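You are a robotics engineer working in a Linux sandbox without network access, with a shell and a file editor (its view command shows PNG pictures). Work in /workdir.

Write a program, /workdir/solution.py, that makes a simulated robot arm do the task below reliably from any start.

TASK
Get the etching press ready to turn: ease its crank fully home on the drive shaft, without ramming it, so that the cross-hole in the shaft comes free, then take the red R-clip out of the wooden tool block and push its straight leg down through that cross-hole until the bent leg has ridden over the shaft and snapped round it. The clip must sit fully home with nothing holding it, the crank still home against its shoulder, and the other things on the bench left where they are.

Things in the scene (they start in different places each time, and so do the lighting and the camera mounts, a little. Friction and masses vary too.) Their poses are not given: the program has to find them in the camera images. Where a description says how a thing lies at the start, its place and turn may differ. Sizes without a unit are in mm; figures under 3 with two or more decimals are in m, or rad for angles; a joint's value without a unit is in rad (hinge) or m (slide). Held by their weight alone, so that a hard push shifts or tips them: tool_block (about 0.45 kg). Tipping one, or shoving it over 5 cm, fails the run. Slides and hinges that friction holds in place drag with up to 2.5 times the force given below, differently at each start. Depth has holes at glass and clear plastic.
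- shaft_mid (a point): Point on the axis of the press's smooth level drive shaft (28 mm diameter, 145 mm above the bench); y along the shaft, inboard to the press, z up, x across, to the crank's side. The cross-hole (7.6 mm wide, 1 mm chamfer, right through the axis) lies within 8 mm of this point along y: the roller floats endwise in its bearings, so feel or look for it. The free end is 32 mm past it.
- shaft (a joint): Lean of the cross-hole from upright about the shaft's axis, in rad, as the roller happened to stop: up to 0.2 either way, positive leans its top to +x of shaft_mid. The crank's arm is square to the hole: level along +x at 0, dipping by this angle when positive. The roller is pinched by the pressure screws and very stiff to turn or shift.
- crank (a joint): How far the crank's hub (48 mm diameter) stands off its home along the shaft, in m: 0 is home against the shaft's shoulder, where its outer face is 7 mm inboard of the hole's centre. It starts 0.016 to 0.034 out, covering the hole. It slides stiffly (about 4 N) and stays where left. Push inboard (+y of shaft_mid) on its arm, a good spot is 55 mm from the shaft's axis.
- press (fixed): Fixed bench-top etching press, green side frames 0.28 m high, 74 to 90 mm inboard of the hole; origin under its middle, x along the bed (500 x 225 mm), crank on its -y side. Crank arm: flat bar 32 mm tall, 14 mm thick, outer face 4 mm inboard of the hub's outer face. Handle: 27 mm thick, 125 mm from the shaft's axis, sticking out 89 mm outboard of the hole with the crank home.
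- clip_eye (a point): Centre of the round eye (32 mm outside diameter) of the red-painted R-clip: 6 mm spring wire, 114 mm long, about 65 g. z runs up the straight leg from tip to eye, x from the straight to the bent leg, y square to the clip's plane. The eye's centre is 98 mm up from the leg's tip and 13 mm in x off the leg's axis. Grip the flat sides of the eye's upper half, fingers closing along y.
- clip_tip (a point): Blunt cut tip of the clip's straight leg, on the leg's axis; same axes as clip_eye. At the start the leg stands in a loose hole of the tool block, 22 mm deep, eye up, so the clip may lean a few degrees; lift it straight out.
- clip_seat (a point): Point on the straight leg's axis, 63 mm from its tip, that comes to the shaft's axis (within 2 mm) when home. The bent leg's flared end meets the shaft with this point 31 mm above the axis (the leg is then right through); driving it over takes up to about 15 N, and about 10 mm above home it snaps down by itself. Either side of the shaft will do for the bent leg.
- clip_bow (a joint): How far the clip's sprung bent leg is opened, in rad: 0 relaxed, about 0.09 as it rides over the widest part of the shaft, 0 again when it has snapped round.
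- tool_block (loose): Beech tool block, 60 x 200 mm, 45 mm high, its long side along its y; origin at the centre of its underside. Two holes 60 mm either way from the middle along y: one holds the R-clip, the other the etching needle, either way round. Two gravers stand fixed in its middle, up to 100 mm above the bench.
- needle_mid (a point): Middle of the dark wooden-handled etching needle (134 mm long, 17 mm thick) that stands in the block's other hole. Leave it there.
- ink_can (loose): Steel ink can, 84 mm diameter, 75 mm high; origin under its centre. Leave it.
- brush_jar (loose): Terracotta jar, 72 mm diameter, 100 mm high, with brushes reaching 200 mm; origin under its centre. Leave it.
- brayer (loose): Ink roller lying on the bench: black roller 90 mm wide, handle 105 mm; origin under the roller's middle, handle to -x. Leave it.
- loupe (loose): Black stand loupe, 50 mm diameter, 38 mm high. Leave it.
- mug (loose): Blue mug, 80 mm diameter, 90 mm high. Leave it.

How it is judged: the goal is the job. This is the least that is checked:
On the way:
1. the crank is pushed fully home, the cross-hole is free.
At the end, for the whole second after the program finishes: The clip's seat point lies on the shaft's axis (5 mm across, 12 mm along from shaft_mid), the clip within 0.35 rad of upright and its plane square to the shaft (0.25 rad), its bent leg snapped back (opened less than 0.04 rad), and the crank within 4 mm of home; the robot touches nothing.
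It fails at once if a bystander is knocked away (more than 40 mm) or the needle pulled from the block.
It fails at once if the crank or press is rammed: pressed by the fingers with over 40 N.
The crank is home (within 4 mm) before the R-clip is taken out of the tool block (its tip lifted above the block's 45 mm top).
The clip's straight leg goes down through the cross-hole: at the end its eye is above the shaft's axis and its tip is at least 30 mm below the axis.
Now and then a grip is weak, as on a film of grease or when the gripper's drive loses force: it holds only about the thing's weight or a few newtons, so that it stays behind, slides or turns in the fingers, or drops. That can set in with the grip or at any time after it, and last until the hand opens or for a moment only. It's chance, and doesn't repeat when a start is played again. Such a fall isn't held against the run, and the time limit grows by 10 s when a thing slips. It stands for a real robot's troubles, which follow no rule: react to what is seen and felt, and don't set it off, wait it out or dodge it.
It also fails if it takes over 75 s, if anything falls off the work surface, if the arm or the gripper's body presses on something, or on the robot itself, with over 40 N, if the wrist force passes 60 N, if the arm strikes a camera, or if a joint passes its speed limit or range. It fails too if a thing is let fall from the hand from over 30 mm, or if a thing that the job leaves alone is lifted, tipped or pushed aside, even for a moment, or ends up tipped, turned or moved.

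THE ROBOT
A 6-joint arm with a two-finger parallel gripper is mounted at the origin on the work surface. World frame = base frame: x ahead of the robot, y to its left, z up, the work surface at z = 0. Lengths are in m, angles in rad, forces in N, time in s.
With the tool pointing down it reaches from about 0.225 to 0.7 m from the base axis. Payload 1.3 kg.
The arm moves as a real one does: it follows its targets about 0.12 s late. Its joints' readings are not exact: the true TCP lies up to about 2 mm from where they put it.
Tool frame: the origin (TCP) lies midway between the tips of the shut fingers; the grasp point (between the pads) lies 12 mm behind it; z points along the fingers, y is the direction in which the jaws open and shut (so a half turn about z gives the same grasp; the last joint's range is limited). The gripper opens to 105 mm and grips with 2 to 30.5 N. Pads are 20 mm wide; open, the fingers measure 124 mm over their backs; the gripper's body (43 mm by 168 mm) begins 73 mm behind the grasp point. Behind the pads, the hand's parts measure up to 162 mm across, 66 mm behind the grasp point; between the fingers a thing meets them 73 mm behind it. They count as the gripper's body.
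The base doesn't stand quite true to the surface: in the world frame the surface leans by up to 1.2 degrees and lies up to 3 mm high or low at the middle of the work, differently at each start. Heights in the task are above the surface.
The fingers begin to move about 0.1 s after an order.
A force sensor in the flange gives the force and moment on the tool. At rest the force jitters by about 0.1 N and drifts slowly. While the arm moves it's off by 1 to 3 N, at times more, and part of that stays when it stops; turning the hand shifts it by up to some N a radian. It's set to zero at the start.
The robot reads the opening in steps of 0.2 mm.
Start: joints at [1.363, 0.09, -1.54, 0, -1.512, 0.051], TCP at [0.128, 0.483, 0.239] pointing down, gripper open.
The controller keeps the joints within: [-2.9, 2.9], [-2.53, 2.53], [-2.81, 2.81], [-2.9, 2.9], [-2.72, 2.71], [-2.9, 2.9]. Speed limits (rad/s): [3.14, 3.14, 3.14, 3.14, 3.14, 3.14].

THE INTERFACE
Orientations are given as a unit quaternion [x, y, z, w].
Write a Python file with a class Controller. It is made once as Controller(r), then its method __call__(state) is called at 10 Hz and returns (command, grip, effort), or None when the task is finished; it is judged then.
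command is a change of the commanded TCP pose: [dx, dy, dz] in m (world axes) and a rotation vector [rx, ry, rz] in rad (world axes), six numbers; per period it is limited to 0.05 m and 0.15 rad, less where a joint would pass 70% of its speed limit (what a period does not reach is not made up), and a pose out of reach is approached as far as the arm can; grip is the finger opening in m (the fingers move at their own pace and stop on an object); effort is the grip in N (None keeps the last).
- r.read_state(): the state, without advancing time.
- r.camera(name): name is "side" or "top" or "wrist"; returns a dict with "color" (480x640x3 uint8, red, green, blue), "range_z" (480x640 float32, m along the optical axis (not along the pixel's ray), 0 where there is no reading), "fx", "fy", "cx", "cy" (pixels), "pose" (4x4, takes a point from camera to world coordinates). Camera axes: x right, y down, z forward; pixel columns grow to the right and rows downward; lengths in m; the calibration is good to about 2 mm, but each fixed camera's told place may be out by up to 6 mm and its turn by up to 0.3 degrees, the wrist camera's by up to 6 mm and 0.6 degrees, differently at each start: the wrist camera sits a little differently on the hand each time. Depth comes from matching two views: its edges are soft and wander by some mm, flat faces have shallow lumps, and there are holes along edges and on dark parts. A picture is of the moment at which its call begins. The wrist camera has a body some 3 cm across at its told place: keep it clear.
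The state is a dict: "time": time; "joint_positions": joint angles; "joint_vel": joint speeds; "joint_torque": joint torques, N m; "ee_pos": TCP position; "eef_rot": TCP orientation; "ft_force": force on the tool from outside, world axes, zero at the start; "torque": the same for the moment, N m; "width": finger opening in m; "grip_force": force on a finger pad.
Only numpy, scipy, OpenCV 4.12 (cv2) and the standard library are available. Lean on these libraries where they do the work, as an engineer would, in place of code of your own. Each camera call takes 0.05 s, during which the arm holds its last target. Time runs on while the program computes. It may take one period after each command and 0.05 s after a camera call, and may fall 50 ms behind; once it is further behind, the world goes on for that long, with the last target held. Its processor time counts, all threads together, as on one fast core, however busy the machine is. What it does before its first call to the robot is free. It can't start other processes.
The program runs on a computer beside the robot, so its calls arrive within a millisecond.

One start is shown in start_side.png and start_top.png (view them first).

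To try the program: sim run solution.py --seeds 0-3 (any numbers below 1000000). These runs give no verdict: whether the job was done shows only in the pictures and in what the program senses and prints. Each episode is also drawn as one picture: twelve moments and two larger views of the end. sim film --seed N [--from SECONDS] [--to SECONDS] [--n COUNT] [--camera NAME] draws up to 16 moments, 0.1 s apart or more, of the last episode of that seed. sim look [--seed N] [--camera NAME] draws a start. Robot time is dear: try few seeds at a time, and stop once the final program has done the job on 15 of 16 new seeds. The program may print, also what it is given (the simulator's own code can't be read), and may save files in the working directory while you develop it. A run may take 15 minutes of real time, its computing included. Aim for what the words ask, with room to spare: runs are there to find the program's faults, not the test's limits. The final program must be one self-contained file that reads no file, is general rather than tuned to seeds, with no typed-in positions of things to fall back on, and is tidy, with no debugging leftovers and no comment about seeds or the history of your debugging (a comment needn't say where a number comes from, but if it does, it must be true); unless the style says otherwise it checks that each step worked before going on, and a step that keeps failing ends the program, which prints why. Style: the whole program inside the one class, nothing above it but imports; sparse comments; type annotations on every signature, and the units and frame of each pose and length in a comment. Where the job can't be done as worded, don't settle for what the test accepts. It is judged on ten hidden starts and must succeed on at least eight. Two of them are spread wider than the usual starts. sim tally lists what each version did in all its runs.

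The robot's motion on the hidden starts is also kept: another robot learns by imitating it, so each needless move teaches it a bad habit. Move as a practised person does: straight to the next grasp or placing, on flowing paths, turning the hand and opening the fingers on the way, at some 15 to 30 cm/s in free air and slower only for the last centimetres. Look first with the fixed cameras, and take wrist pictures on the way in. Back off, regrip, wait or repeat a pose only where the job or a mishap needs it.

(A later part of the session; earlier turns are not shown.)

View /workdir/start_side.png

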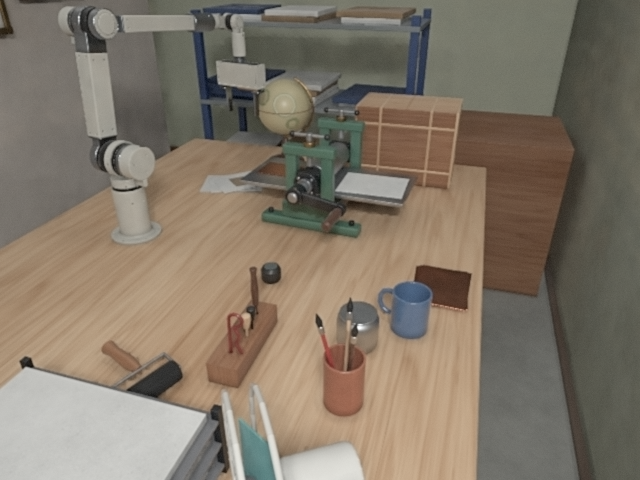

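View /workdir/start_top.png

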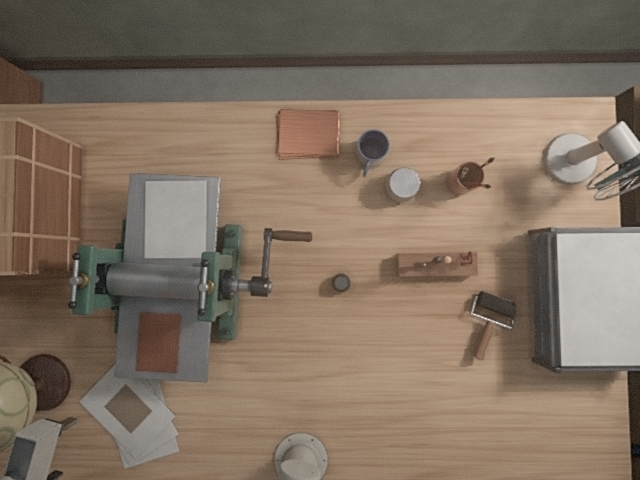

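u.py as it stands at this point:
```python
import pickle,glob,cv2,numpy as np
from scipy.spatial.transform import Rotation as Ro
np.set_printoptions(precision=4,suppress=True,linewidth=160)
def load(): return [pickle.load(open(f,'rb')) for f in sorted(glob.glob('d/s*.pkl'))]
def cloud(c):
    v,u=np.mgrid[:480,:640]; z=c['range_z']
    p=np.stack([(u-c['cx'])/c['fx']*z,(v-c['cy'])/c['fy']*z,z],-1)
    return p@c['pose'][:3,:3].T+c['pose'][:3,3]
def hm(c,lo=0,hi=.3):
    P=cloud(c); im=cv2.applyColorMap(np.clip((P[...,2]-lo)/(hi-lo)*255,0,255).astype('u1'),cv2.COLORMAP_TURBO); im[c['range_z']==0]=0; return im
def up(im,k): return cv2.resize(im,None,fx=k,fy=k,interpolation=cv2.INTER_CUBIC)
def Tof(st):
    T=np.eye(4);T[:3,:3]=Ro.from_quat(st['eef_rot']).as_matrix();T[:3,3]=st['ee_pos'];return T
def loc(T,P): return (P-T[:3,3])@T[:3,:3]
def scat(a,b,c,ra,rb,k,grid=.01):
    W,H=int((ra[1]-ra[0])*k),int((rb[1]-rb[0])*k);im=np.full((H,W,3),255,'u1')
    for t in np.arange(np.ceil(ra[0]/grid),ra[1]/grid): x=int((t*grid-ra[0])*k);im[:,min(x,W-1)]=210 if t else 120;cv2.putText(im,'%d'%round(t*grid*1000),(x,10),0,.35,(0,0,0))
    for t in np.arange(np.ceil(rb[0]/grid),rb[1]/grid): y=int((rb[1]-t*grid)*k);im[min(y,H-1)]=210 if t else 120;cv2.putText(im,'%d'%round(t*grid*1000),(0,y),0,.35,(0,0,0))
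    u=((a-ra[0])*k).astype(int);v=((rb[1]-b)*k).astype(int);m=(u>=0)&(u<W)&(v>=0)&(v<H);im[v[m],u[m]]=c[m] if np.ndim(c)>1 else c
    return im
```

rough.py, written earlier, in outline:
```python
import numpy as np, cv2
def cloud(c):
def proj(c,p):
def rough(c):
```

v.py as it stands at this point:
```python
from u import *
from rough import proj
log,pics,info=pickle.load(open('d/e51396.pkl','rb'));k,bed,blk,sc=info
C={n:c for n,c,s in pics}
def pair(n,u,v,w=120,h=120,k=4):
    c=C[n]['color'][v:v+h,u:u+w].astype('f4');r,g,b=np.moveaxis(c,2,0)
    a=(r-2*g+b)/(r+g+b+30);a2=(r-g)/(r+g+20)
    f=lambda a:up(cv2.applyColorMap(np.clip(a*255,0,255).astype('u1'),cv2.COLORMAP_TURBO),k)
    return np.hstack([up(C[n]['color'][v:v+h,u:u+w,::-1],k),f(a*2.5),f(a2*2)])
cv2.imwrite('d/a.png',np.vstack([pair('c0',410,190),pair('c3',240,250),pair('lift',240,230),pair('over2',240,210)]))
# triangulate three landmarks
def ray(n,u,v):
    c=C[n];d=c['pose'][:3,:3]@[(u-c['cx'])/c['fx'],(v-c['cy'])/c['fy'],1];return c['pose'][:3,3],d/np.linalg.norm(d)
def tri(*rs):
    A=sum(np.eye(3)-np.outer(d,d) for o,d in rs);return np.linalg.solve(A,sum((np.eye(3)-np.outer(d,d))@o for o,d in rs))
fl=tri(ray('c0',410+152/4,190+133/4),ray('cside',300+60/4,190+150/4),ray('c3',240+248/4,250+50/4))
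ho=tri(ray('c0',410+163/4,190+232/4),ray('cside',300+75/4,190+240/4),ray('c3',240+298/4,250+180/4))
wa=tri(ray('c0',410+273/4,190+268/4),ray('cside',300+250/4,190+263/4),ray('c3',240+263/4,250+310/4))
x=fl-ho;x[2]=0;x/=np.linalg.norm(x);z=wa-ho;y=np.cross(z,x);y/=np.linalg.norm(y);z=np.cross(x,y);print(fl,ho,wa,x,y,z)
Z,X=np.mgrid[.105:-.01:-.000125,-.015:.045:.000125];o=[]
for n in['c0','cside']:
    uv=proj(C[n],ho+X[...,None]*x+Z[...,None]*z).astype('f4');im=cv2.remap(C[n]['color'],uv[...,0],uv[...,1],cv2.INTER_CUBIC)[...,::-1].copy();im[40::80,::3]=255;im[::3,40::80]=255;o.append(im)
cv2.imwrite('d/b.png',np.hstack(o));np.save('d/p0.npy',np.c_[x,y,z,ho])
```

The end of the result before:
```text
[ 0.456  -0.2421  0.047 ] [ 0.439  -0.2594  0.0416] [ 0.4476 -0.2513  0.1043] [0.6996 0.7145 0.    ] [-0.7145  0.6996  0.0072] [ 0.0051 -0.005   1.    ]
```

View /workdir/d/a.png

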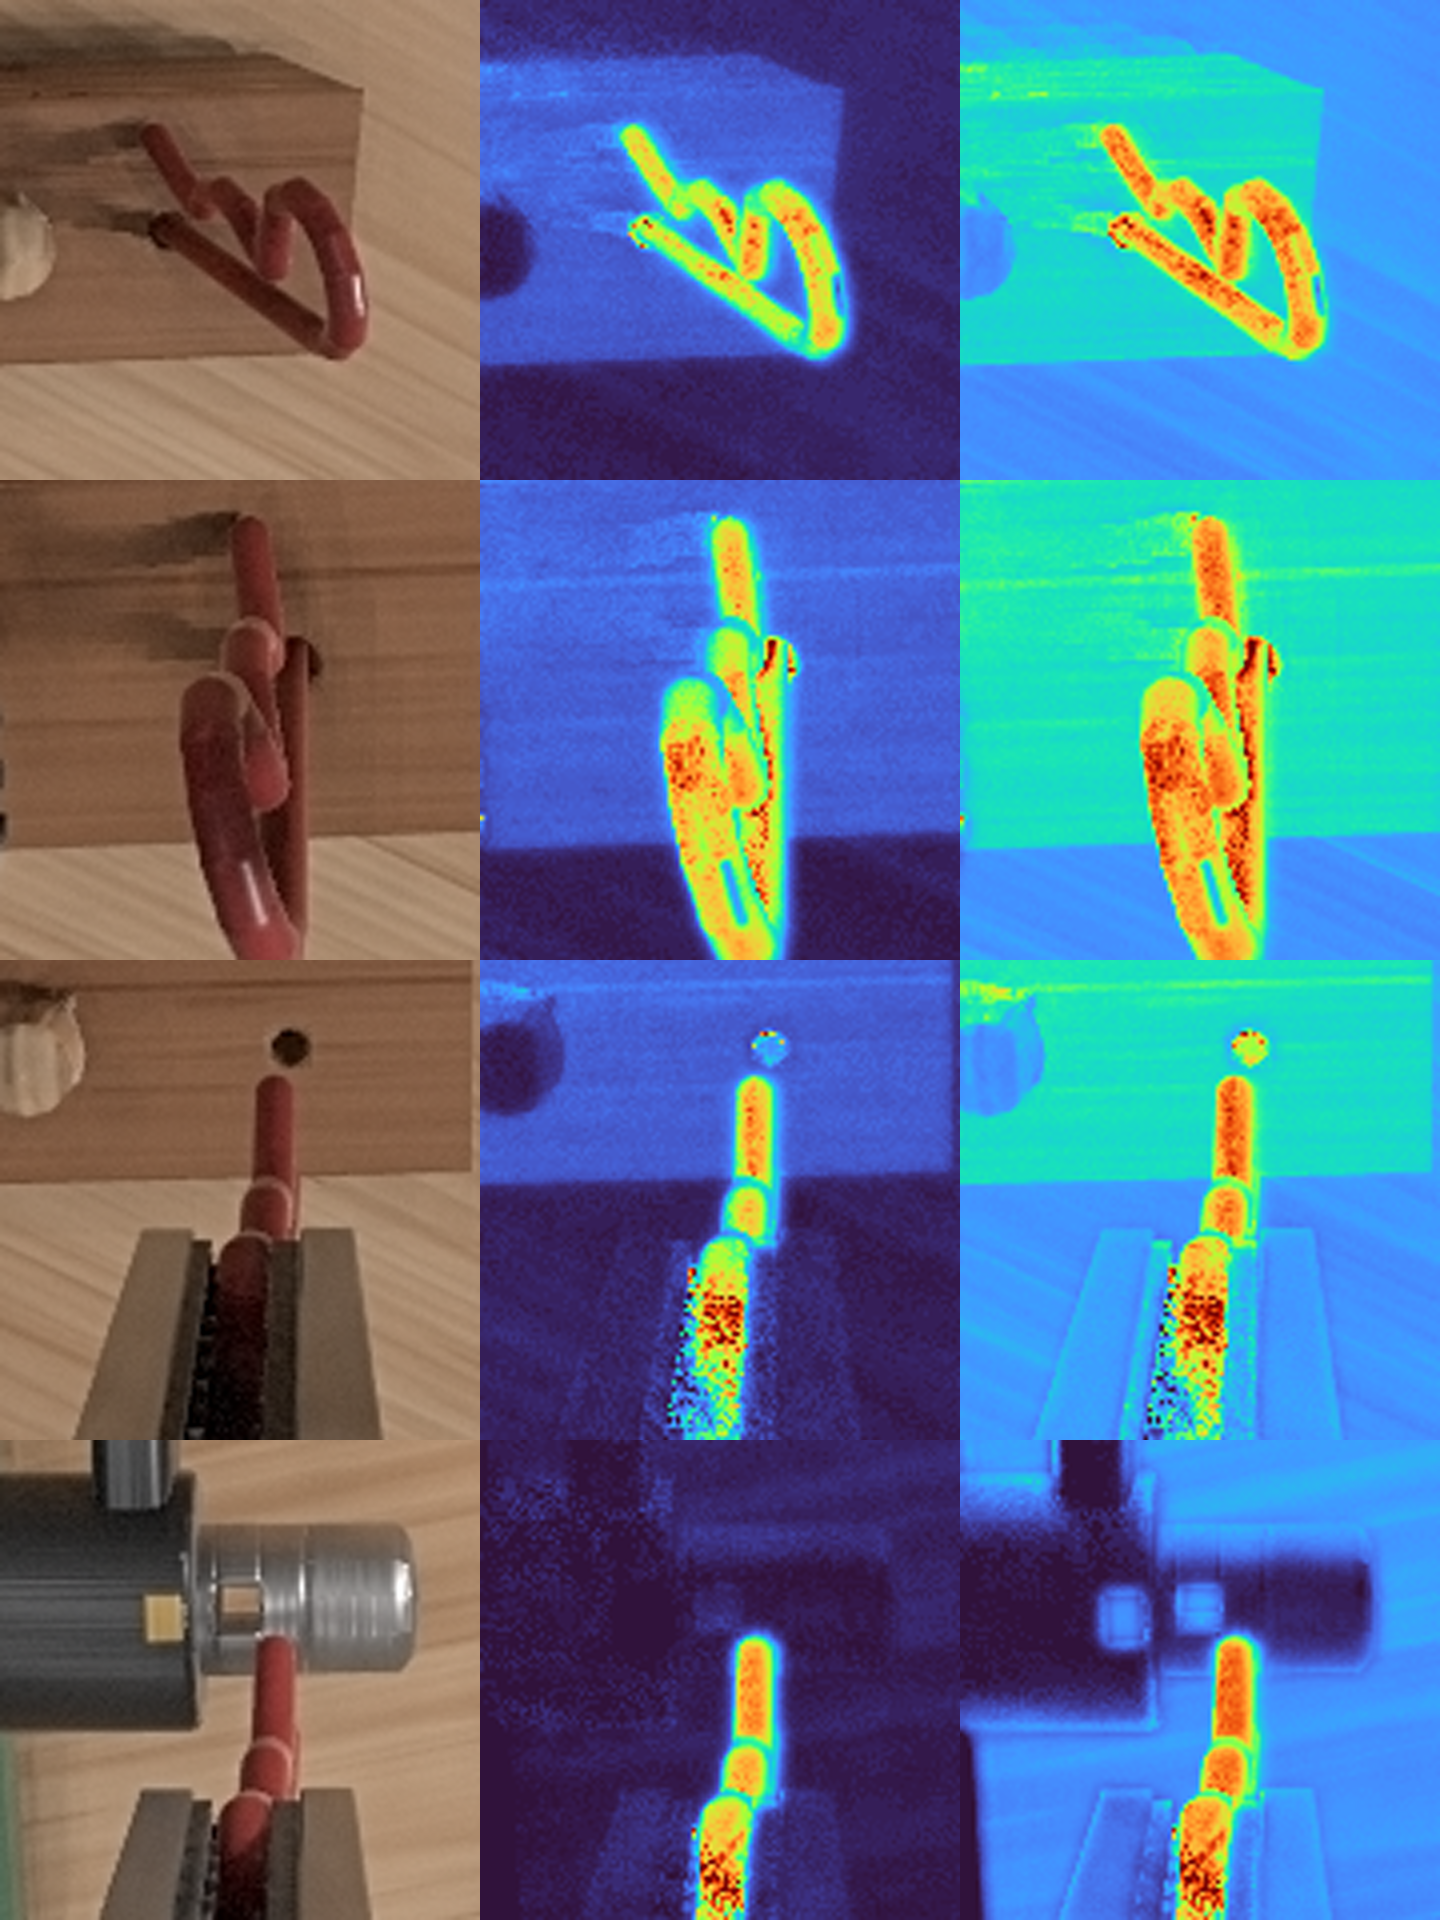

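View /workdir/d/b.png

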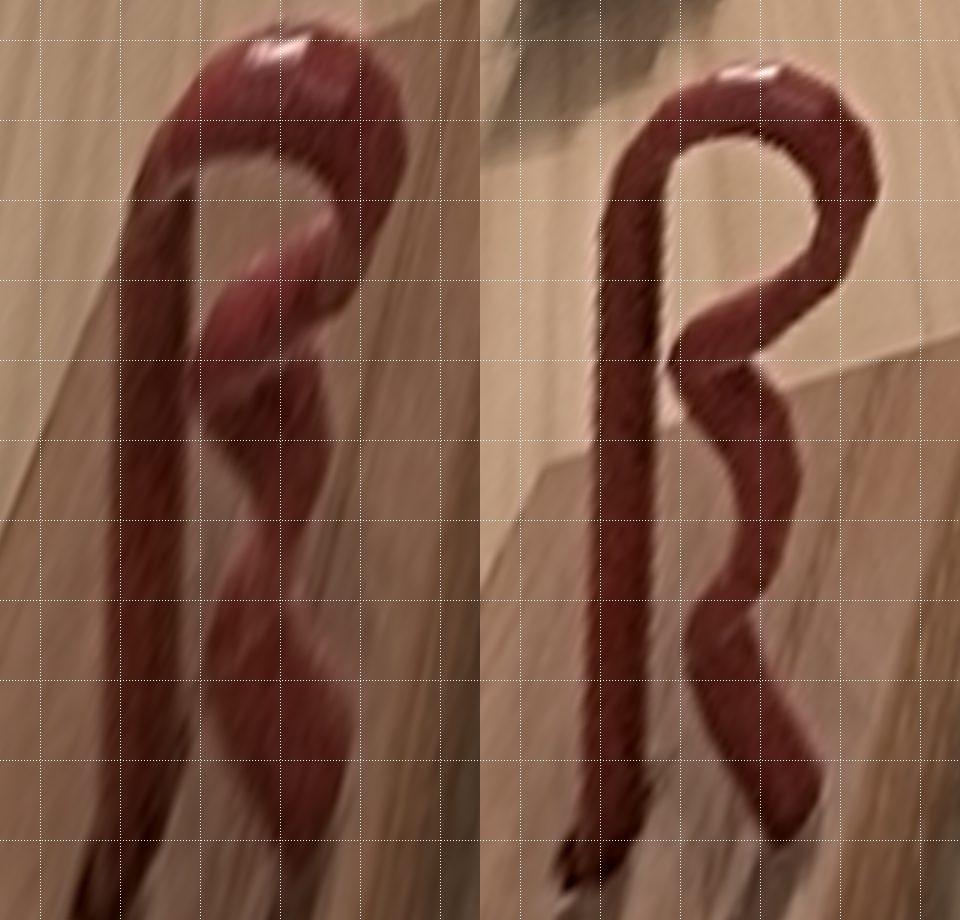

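```bash
cd /workdir; cat > v.py <<'E'
from u import *
from rough import proj
from scipy.optimize import least_squares
from scipy.spatial.distance import cdist
from scipy.ndimage import map_coordinates
log,pics,info=pickle.load(open('d/e51396.pkl','rb'));k,bed,blk,sc=info
C={n:c for n,c,s in pics}
def fk(q,a,sg):
    T=np.eye(4)
    for ax,qq,t in zip('zyyzyz',q*sg,[[0,0,0],[0,0,a[0]],[0,0,a[1]],[a[2],0,a[3]],[0,0,0],[0,0,0]]):
        M=np.eye(4);M[:3,:3]=Ro.from_euler(ax,qq).as_matrix();M[:3,3]=t;T=T@M
    return (T@[a[5],0,a[4],1])[:3]
L=[l[0] for l in log[::6]]
for sg in([1,1,-1,1,-1,1],[1,1,-1,-1,-1,1]):
    r=least_squares(lambda a:np.concatenate([fk(s['joint_positions'],a,np.array(sg))-s['ee_pos'] for s in L]),[.3,.3,0,.4,.25,0]);print(sg,r.x,np.abs(r.fun).max())
for i in list(range(1,40,2))+list(range(40,len(log),7)):
    s,p=log[i];print(round(s['time'],2),(s['ee_pos']-p)*1e3,(p-log[i-1][1])*1e3 if i>1 else '',s['ft_force'].round(1),round(s['width'],4))
def field(c):
    r,g,b=np.moveaxis(c['color'].astype('f4'),2,0);a=cv2.GaussianBlur((r-2*g+b)/(r+g+b+30),(0,0),.6)
    m=(cv2.resize(a,None,fx=3,fy=3,interpolation=cv2.INTER_LINEAR)>.19).astype('u1')
    return (cv2.distanceTransform(1-m,cv2.DIST_L2,5)-cv2.distanceTransform(m,cv2.DIST_L2,5)+m-.5)/3
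F={n:field(C[n]) for n in['c0','c1','cside','c2','c3']}
a=np.radians(np.arange(180,-1,-30));fixed=np.r_[[[0,3]],np.c_[13+13*np.cos(a),98+13*np.sin(a)]]
free=np.array([[22.5,89],[8.5,79],[14.5,72],[17.5,63],[15.5,52],[12,44],[22,24.]])
def wire(fr):
    V=np.r_[fixed,fr];n=np.r_[60,[5]*6,6,10,6,6,7,6,14]
    W=np.concatenate([np.linspace(V[i],V[i+1],n[i],endpoint=False) for i in range(len(n))]+[V[-1:]])/1e3
    return np.c_[W[:,0],0*W[:,0],W[:,1]]
p0=np.load('d/p0.npy');R0=p0[:,:3]@Ro.from_euler('y',.03).as_matrix();t0=p0[:,3]+R0@[.001,0,-.018]
ang=np.arange(24)*np.pi/12;dirs=np.c_[np.cos(ang),np.sin(ang)]
def discs(x,n):
    W=wire(x[6:20].reshape(-1,2));P=W@(R0@Ro.from_rotvec(x[3:6]).as_matrix()).T+t0+x[:3];c=C[n];z=loc(c['pose'],P)[:,2]
    j=list(F).index(n);return proj(c,P)+x[21+2*j:23+2*j],x[20]*c['fx']/z,W,z
x=np.r_[np.zeros(6),free.ravel(),.003,np.zeros(10)]
for it in range(8):
    sel={}
    for n in F:
        q,r,W,z=discs(x,n);E=(q[:,None]+r[:,None,None]*dirs).reshape(-1,2);ok=((cdist(E,q)-r).min(1)>-.03)&np.repeat((W[:,2]>.028)|(W[:,0]>.005),24);sel[n]=np.divmod(np.flatnonzero(ok),24)
    def res(x):
        o=[x[21:]*1.,(x[6:20]-free.ravel())*.1]
        for n in F:
            q,r,W,z=discs(x,n);i,j=sel[n];E=q[i]+r[i,None]*dirs[j];o.append(map_coordinates(F[n],(E*3+1).T[::-1],order=1))
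        return np.concatenate(o)
    r=least_squares(res,x,loss='soft_l1',f_scale=.4,x_scale=np.r_[[1e-3]*3,[.01]*3,[1]*14,1e-3,[1]*10],diff_step=None);x=r.x
print(x[:6],x[6:20].reshape(-1,2),x[20:],np.median(abs(r.fun)))
print(R0@Ro.from_rotvec(x[3:6]).as_matrix(),t0+x[:3])
o=[]
for n,(u,v) in zip(F,[(410,190),(350,200),(300,190),(240,210),(240,250)]):
    im=up(C[n]['color'][v:v+120,u:u+120,::-1],5);q,r,W,z=discs(x,n);i,j=sel[n]
    for e in (q[i]+r[i,None]*dirs[j]-[u,v]+.5)*5: cv2.circle(im,tuple(e.astype(int)),1,(0,255,0),-1)
    o.append(im);d=map_coordinates(C[n]['range_z'],q.T[::-1],order=0);print(n,((d-z+.003)*1e3)[60::5].round(1))
cv2.imwrite('d/a.png',np.vstack([np.hstack(o[:3]),np.hstack(o[2:])]))
E
python3 v.py
```

View /workdir/d/a.png

```text
[1, 1, -1, 1, -1, 1] [ 0.1988  0.3003 -0.0083  0.486   0.2402  0.016 ] 0.03284730406095379
[1, 1, -1, -1, -1, 1] [-0.2381  0.1677 -0.1361  0.4755 -0.2182 -0.005 ] 0.07595068195086732
0.69 [-1.3428  1.4913 -4.7292]  [-0.5  0.4  0. ] 0.1051
0.89 [ -5.6045   6.1845 -20.0165] [ 4.8047 -6.4063 17.6172] [-0.8 -0.5 -2. ] 0.0692
1.09 [ -6.2231   8.658  -22.044 ] [ 5.5078 -7.3438 20.1953] [-0.4  0.3 -0.2] 0.0237
1.29 [ -4.0795   6.4547 -14.2269] [ 3.3984 -4.5312 12.4609] [-1.2 -0.5  0. ] 0.0006
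1.49 [-1.9629  3.4666 -0.1413] [ 2.0264 -2.2635 -0.0557] [0.1 0.4 0.1] 0.0004
1.69 [-8.8635 11.9399  3.1803] [  9.2455 -10.3274  -0.2542] [-0.3  0.1 -0.5] 0.0004
1.89 [-15.1482  18.1819   2.323 ] [ 14.9449 -16.6936  -0.4109] [2.  0.4 0.3] 0.0004
2.09 [-19.7822  23.5916   2.5711] [ 19.1243 -21.3622  -0.5259] [ 1.7  0.1 -0.3] 0.0004
2.29 [-22.8017  27.2482   2.7844] [ 21.784  -24.3331  -0.599 ] [ 3.8 -0.   0.6] 0.0004
2.49 [-24.4782  28.7555   2.9679] [ 22.9239 -25.6063  -0.6303] [ 2.1 -1.8 -0.9] 0.0004
2.69 [-26.234   27.0853   3.3151] [ 22.5439 -25.1819  -0.6199] [ 3.9 -3.2 -0.4] 0.0004
2.89 [-25.0418  25.0564   3.4544] [ 20.6442 -23.0598  -0.5676] [ 5.4 -6.5  0.9] 0.0004
3.09 [-21.7639  21.2148   3.5707] [ 17.2246 -19.2401  -0.4736] [ 6.1 -3.5  0.6] 0.0004
3.29 [-16.707   15.42     3.5021] [ 12.2852 -13.7227  -0.3378] [ 6.3 -7.3 -0.5] 0.0004
3.49 [-9.2956  7.8047  3.1028] [ 5.826  -6.5077 -0.1602] [ 6.1 -7.  -0.7] 0.0004
3.74 [-0.7359  0.7315  1.4766] [0. 0. 0.] [ 5.6 -8.1 -0.3] 0.0004
3.94 [-0.1645  0.8064  1.4359] [0. 0. 0.] [ 5.5 -7.8 -0.4] 0.0004
4.19 [ 0.861   3.8429 10.0155] [ 1.4092 -2.612  -8.36  ] [ 6.4 -8.5  0.7] 0.0004
4.39 [-0.7626  6.1149 15.3547] [  2.5217  -4.6741 -14.96  ] [ 4.8 -6.7  0.1] 0.0004
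4.59 [-1.5646  6.3004 17.4379] [  2.7442  -5.0866 -16.28  ] [ 6.5 -7.9 -0.9] 0.0004
4.69 [-1.7027  5.6653 16.5177] [  2.5217  -4.6741 -14.96  ] [ 5.1 -9.4  0.5] 0.0004
5.44 [0.4517 0.2113 3.9116] [ 0.0834  0.4116 -2.24  ] [ 5.5 -7.9  1. ] 0.0004
6.14 [-0.3933 -1.1932 10.9637] [ 0.3338  1.6465 -8.96  ] [ 5.3 -7.6  0.6] 0.0004
6.89 [-0.1043 -0.9945  1.3662] [0.298  1.4701 0.    ] [ 5.9 -8.   1.1] 0.0004
7.59 [-1.0329 -0.8475  0.2493] [0.298  1.4701 0.    ] [ 6.1 -7.8  0.1] 0.0004
8.29 [-0.1871 -0.8899  1.2544] [0.298  1.4701 0.    ] [ 6.  -7.9  0.2] 0.0004
8.99 [-0.1362 -0.8264  1.3246] [0.298  1.4701 0.    ] [ 5.6 -8.4  0.8] 0.0004
9.69 [-0.7857 -4.3489  1.2846] [0.298  1.4701 0.    ] [  0.7 -16.7   4. ] 0.0004
10.39 [-0.8201 -4.3008  1.389 ] [0.298  1.4701 0.    ] [  0.2 -16.3   4. ] 0.0004
11.09 [-0.8293 -4.1858  1.5102] [0.298  1.4701 0.    ] [ -0.1 -16.7   4.5] 0.0004
11.84 [ -0.4718   3.6559 -15.5066] [-0.9566 -4.7188  9.6296] [  5.5 -11.1  -3. ] 0.0004
12.59 [ 1.448  -0.2623 -1.074 ] [-1.4926  0.3883  2.38  ] [ 5.7 -7.   0. ] 0.0004
13.29 [ 7.1099 -2.0038 -9.4159] [-5.9705  1.5531  9.52  ] [ 6.3 -7.9 -1. ] 0.0004
14.04 [1.402  3.4406 8.3028] [-0.453  -2.2346 -4.94  ] [ 6.  -7.6  0.5] 0.0004
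14.74 [0.539 3.144 6.914] [-0.453  -2.2346 -4.94  ] [ 5.6 -8.4 -0.2] 0.0004
15.49 [ 4.1092 12.8283  0.5951] [ -3.5942 -12.1333   0.6334] [ 5.4 -7.4  0.7] 0.0363
16.19 [ 7.6398 22.5723  0.3056] [ -6.016  -20.3088   1.0601] [ 6.5 -5.  -0.7] 0.0499
16.89 [-0.5444  0.6877  0.4209] [0. 0. 0.] [ 5.3 -3.2 -0.1] 0.0499
17.64 [-4.8832  9.2646  6.3873] [ 4.1094 -7.5221 -4.2857] [ 5.7 -2.1 -0.8] 0.0499
18.39 [ 3.5325 -5.389   1.6278] [-2.1478  3.9316 -1.12  ] [ 5.2 -3.2  1.1] 0.0499
19.09 [ 1.0872 -1.0304  1.0636] [-0.537   0.9829 -0.28  ] [ 4.5 -3.9 -0.9] 0.0499
19.84 [-7.6981 15.1516  3.1171] [  6.5202 -11.9351  -1.36  ] [ 3.5 -3.9 -1.4] 0.0499
20.54 [-0.2796  1.6604  2.1599] [0. 0. 0.] [ 4.9 -3.3  0.5] 0.0499
21.29 [ 0.5635  0.5022 12.8296] [  0.       0.     -10.1574] [ 4.7 -1.9 -0.2] 0.0499
22.04 [0.2686 0.5934 1.3171] [0. 0. 0.] [ 4.8 -2.9  0.1] 0.0359
22.74 [0.2674 0.5974 1.2966] [0. 0. 0.] [ 5.  -3.2  0.7] 0.0052
23.49 [ -0.0148   0.7585 -12.4412] [ 0.      0.     12.3843] [ 4.7 -1.7 -0.8] 0.0052
24.19 [0.1033 0.7128 1.1006] [0. 0. 0.] [ 4.9 -3.1 -1. ] 0.0052
24.99 [  0.4877 -27.2725  -2.4831] [ 0.9394 24.9868  5.6918] [ 4.  -6.  -1.1] 0.0052
25.69 [ -1.3877 -27.946   -3.8194] [ 0.9394 24.9868  5.6918] [ 3.2 -6.6 -0.2] 0.0052
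26.39 [-0.3148 -0.023   2.8503] [0. 0. 0.] [ 6.  -8.6 -0.4] 0.0052
27.19 [0.1073 0.6412 0.7764] [0. 0. 0.] [ 5.5 -7.8 -0.2] 0.0052
[ 0.0027  0.0033  0.0052 -0.0077  0.0065 -0.0536] [[23.6972 89.3457]
 [ 6.2755 81.4975]
 [16.8874 63.1371]
 [16.2479 64.1973]
 [15.3195 51.8673]
 [11.7062 42.299 ]
 [22.0762 22.5693]] [ 0.      1.0819 -0.1672  0.025   1.2635 -2.1115 -0.4448 -0.9925  5.2457 -1.3303  2.8594] 0.5526676774024963
[[ 0.7363 -0.6762  0.0254]
 [ 0.6757  0.7367  0.0265]
 [-0.0367 -0.0023  0.9993]] [ 0.4419 -0.2557  0.0288]
c0 [-3.7  0.1  5.   6.6  6.1 31.8 17.5 11.3  4.9  9.6  2.8  8.4  1.6 -4.3 -9.1 13.9  6.6  5.2]
c1 [ -5.6  -1.    2.5   3.9   6.    4.8   5.4   4.   -8.8  -3.5 -17.3   0.   -0.7  -8.  -12.6  -0.7   2.7   3.3]
cside [  11.     0.3    3.6 -243.7    7.     9.3 -249.6   65.1   16.4   40.     2.6    3.     0.9   16.4    5.6   10.7    5.7    5.9]
c2 [-203.1 -196.4 -190.7   12.7   25.5   34.3    4.    -6.   -15.9  -24.5  -29.2  -33.5  -35.8  -39.3  -40.3  -19.2   -1.2   -0.9]
c3 [ -10.5    1.3   24.8   25.4    8.2 -140.8   12.3    4.4  -14.   -22.   -24.8    0.    -1.4   -6.4  -15.    -3.2    2.5    1.3]
```

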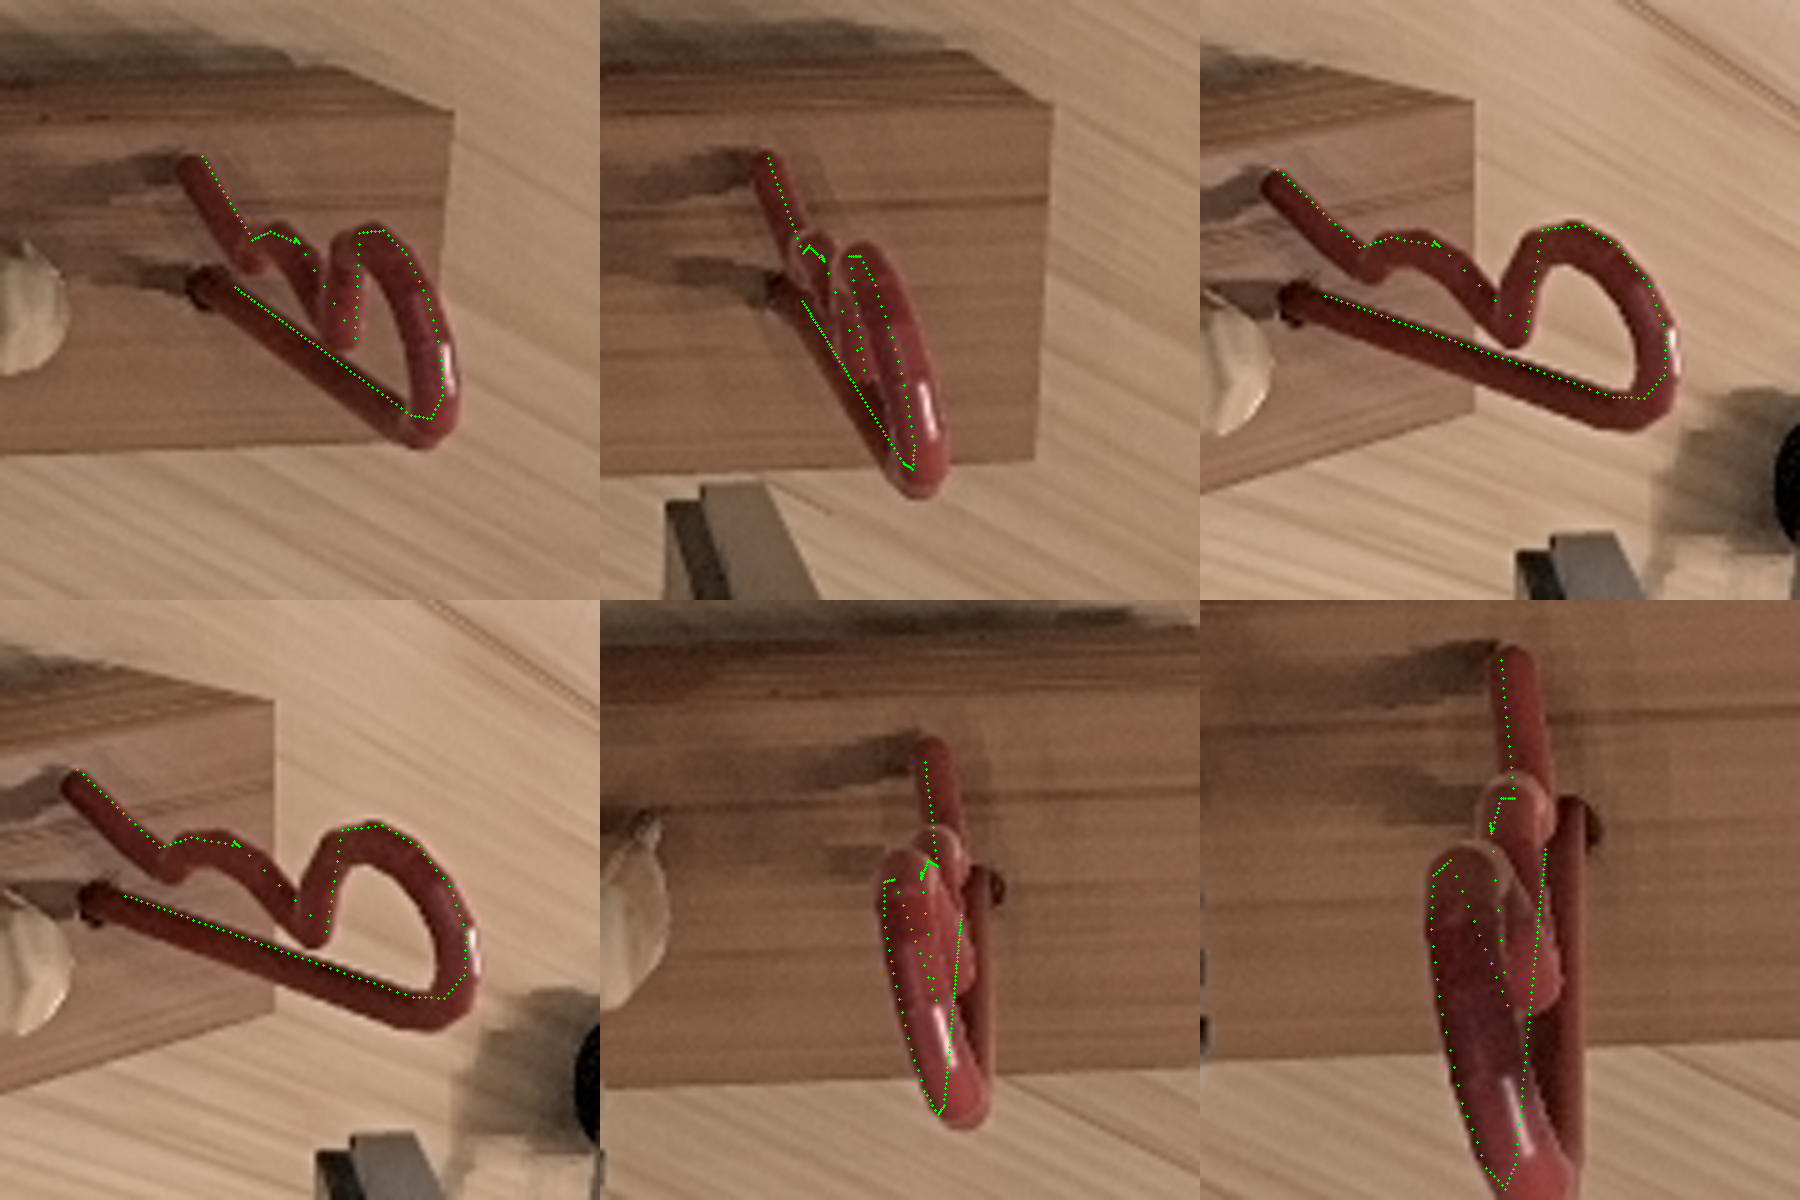

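```bash
cd /workdir; python3 - <<'E'
s=open('v.py').read()
a=s.index('def fk');b=s.index('def field')
s=s[:a]+'''
def fk(q,a,sg):
    T=np.eye(4)
    for ax,qq,t in zip('zyyzyz',q*sg,[[0,0,0],[a[6],a[7],a[0]],[a[8],0,a[1]],[a[2],0,a[3]],[a[9],a[10],0],[a[11],a[12],0]]):
        M=np.eye(4);M[:3,:3]=Ro.from_euler(ax,qq).as_matrix();M[:3,3]=t;T=T@M
    return (T@[a[5],0,a[4],1])[:3]
L=[l[0] for l in log[::6]]
for sg in([1,1,-1,1,-1,1],):
    r=least_squares(lambda a:np.concatenate([fk(s['joint_positions'],a,np.array(sg))-s['ee_pos'] for s in L]),[.3,.3,0,.4,.25,0]+[0]*7);print(sg,r.x,np.abs(r.fun).max())
'''+s[b:]
s=s.replace("    return (cv2.distanceTransform(1-m","    global M;M.append(m)\n    return (cv2.distanceTransform(1-m").replace("F={n","M=[]\nF={n")
a=s.index('for it in range(8)');b=s.index('print(x[:6]')
s=s[:a]+'''
for it in range(6):
    sel={}
    for n,m in zip(F,M):
        q,r,W,z=discs(x,n);E=(np.concatenate(cv2.findContours(m,cv2.RETR_LIST,cv2.CHAIN_APPROX_NONE)[0])[::3,0]-1)/3
        d=cdist(E,q)-r;i=d.argmin(1);sel[n]=E[(abs(d.min(1))<(8 if it<2 else 2.5))&((W[i,2]>.03)|(W[i,0]>.005))]
    def res(x):
        o=[x[21:]*2.,(x[6:20]-free.ravel())*(5 if it<2 else .2),[(x[20]-.003)*(1e5 if it<3 else 0)]]
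        for n in F:
            q,r,W,z=discs(x,n);v=(W[:,2]>.03)|(W[:,0]>.005)
            o+=[(cdist(sel[n],q)-r).min(1),np.maximum(0,map_coordinates(F[n],(q*3+1).T[::-1],order=1)+r-.3)*v*.5]
        return np.concatenate(o)
    r=least_squares(res,x,loss='soft_l1',f_scale=.4,x_scale=np.r_[[1e-3]*3,[.01]*3,[1]*14,1e-3,[1]*10]);x=r.x
'''+s[b:]
s=s.replace(";i,j=sel[n]\n    for e in (q[i]+r[i,None]*dirs[j]-[u,v]+.5)*5",";E=(q[:,None]+r[:,None,None]*dirs).reshape(-1,2);E=E[(cdist(E,q)-r).min(1)>-.03]\n    for e in (E-[u,v]+.5)*5")
open('shape.py','w').write(s)
E
python3 shape.py
```

View /workdir/d/a.png

```text
[1, 1, -1, 1, -1, 1] [ 0.2234  0.3287 -0.      0.4705  0.2844 -0.      0.      0.01   -0.      0.     -0.4586  0.      0.4234] 2.609024107869118e-15
[-0.      0.0008  0.002  -0.0022  0.0065 -0.0176] [[22.3809 89.8797]
 [ 6.6637 79.8212]
 [14.232  71.1742]
 [17.4111 61.2369]
 [15.2248 52.5849]
 [10.6709 44.4884]
 [22.4078 20.7267]] [ 0.0016 -0.0831 -1.6232  0.8852 -0.4357 -1.8565 -1.2955 -0.2506  0.6769  0.2676  1.4141] 0.462752579778672
[[ 0.7115 -0.7021  0.0291]
 [ 0.7018  0.712   0.0226]
 [-0.0366  0.0044  0.9993]] [ 0.4392 -0.2582  0.0256]
c0 [-4.2 -1.9 -0.8  2.3  9.8  1.9  0.9 -2.8 -0.4  0.3 -1.4 -1.2 -3.8 -6.1 -1.2  0.7  0.2 -3.1]
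c1 [-10.8  -3.8  -0.1   1.3   1.9   0.5  -2.2  -8.8 -13.  -11.7 -10.5 -21.2  -6.5 -11.1 -21.6 -14.9  -1.9  -4.2]
cside [  -1.5   -3.1   -0.     0.8    1.1    7.4    2.    -2.2    8.8 -273.9   -0.6   11.2    0.2   -3.7   -2.1   -1.8   -0.7   -3.3]
c2 [-10.5   0.6  -0.6   0.5   1.4   2.   -2.6 -11.8 -18.3 -23.7 -22.7 -32.  -30.7 -24.7 -29.5 -18.5  -3.6  -4.6]
c3 [-12.8  -3.1  -1.1   1.    0.5  -0.7  -2.9 -10.  -17.   -2.6 -14.  -10.6  -6.7 -13.  -15.4 -18.4  -5.4  -5.2]
```

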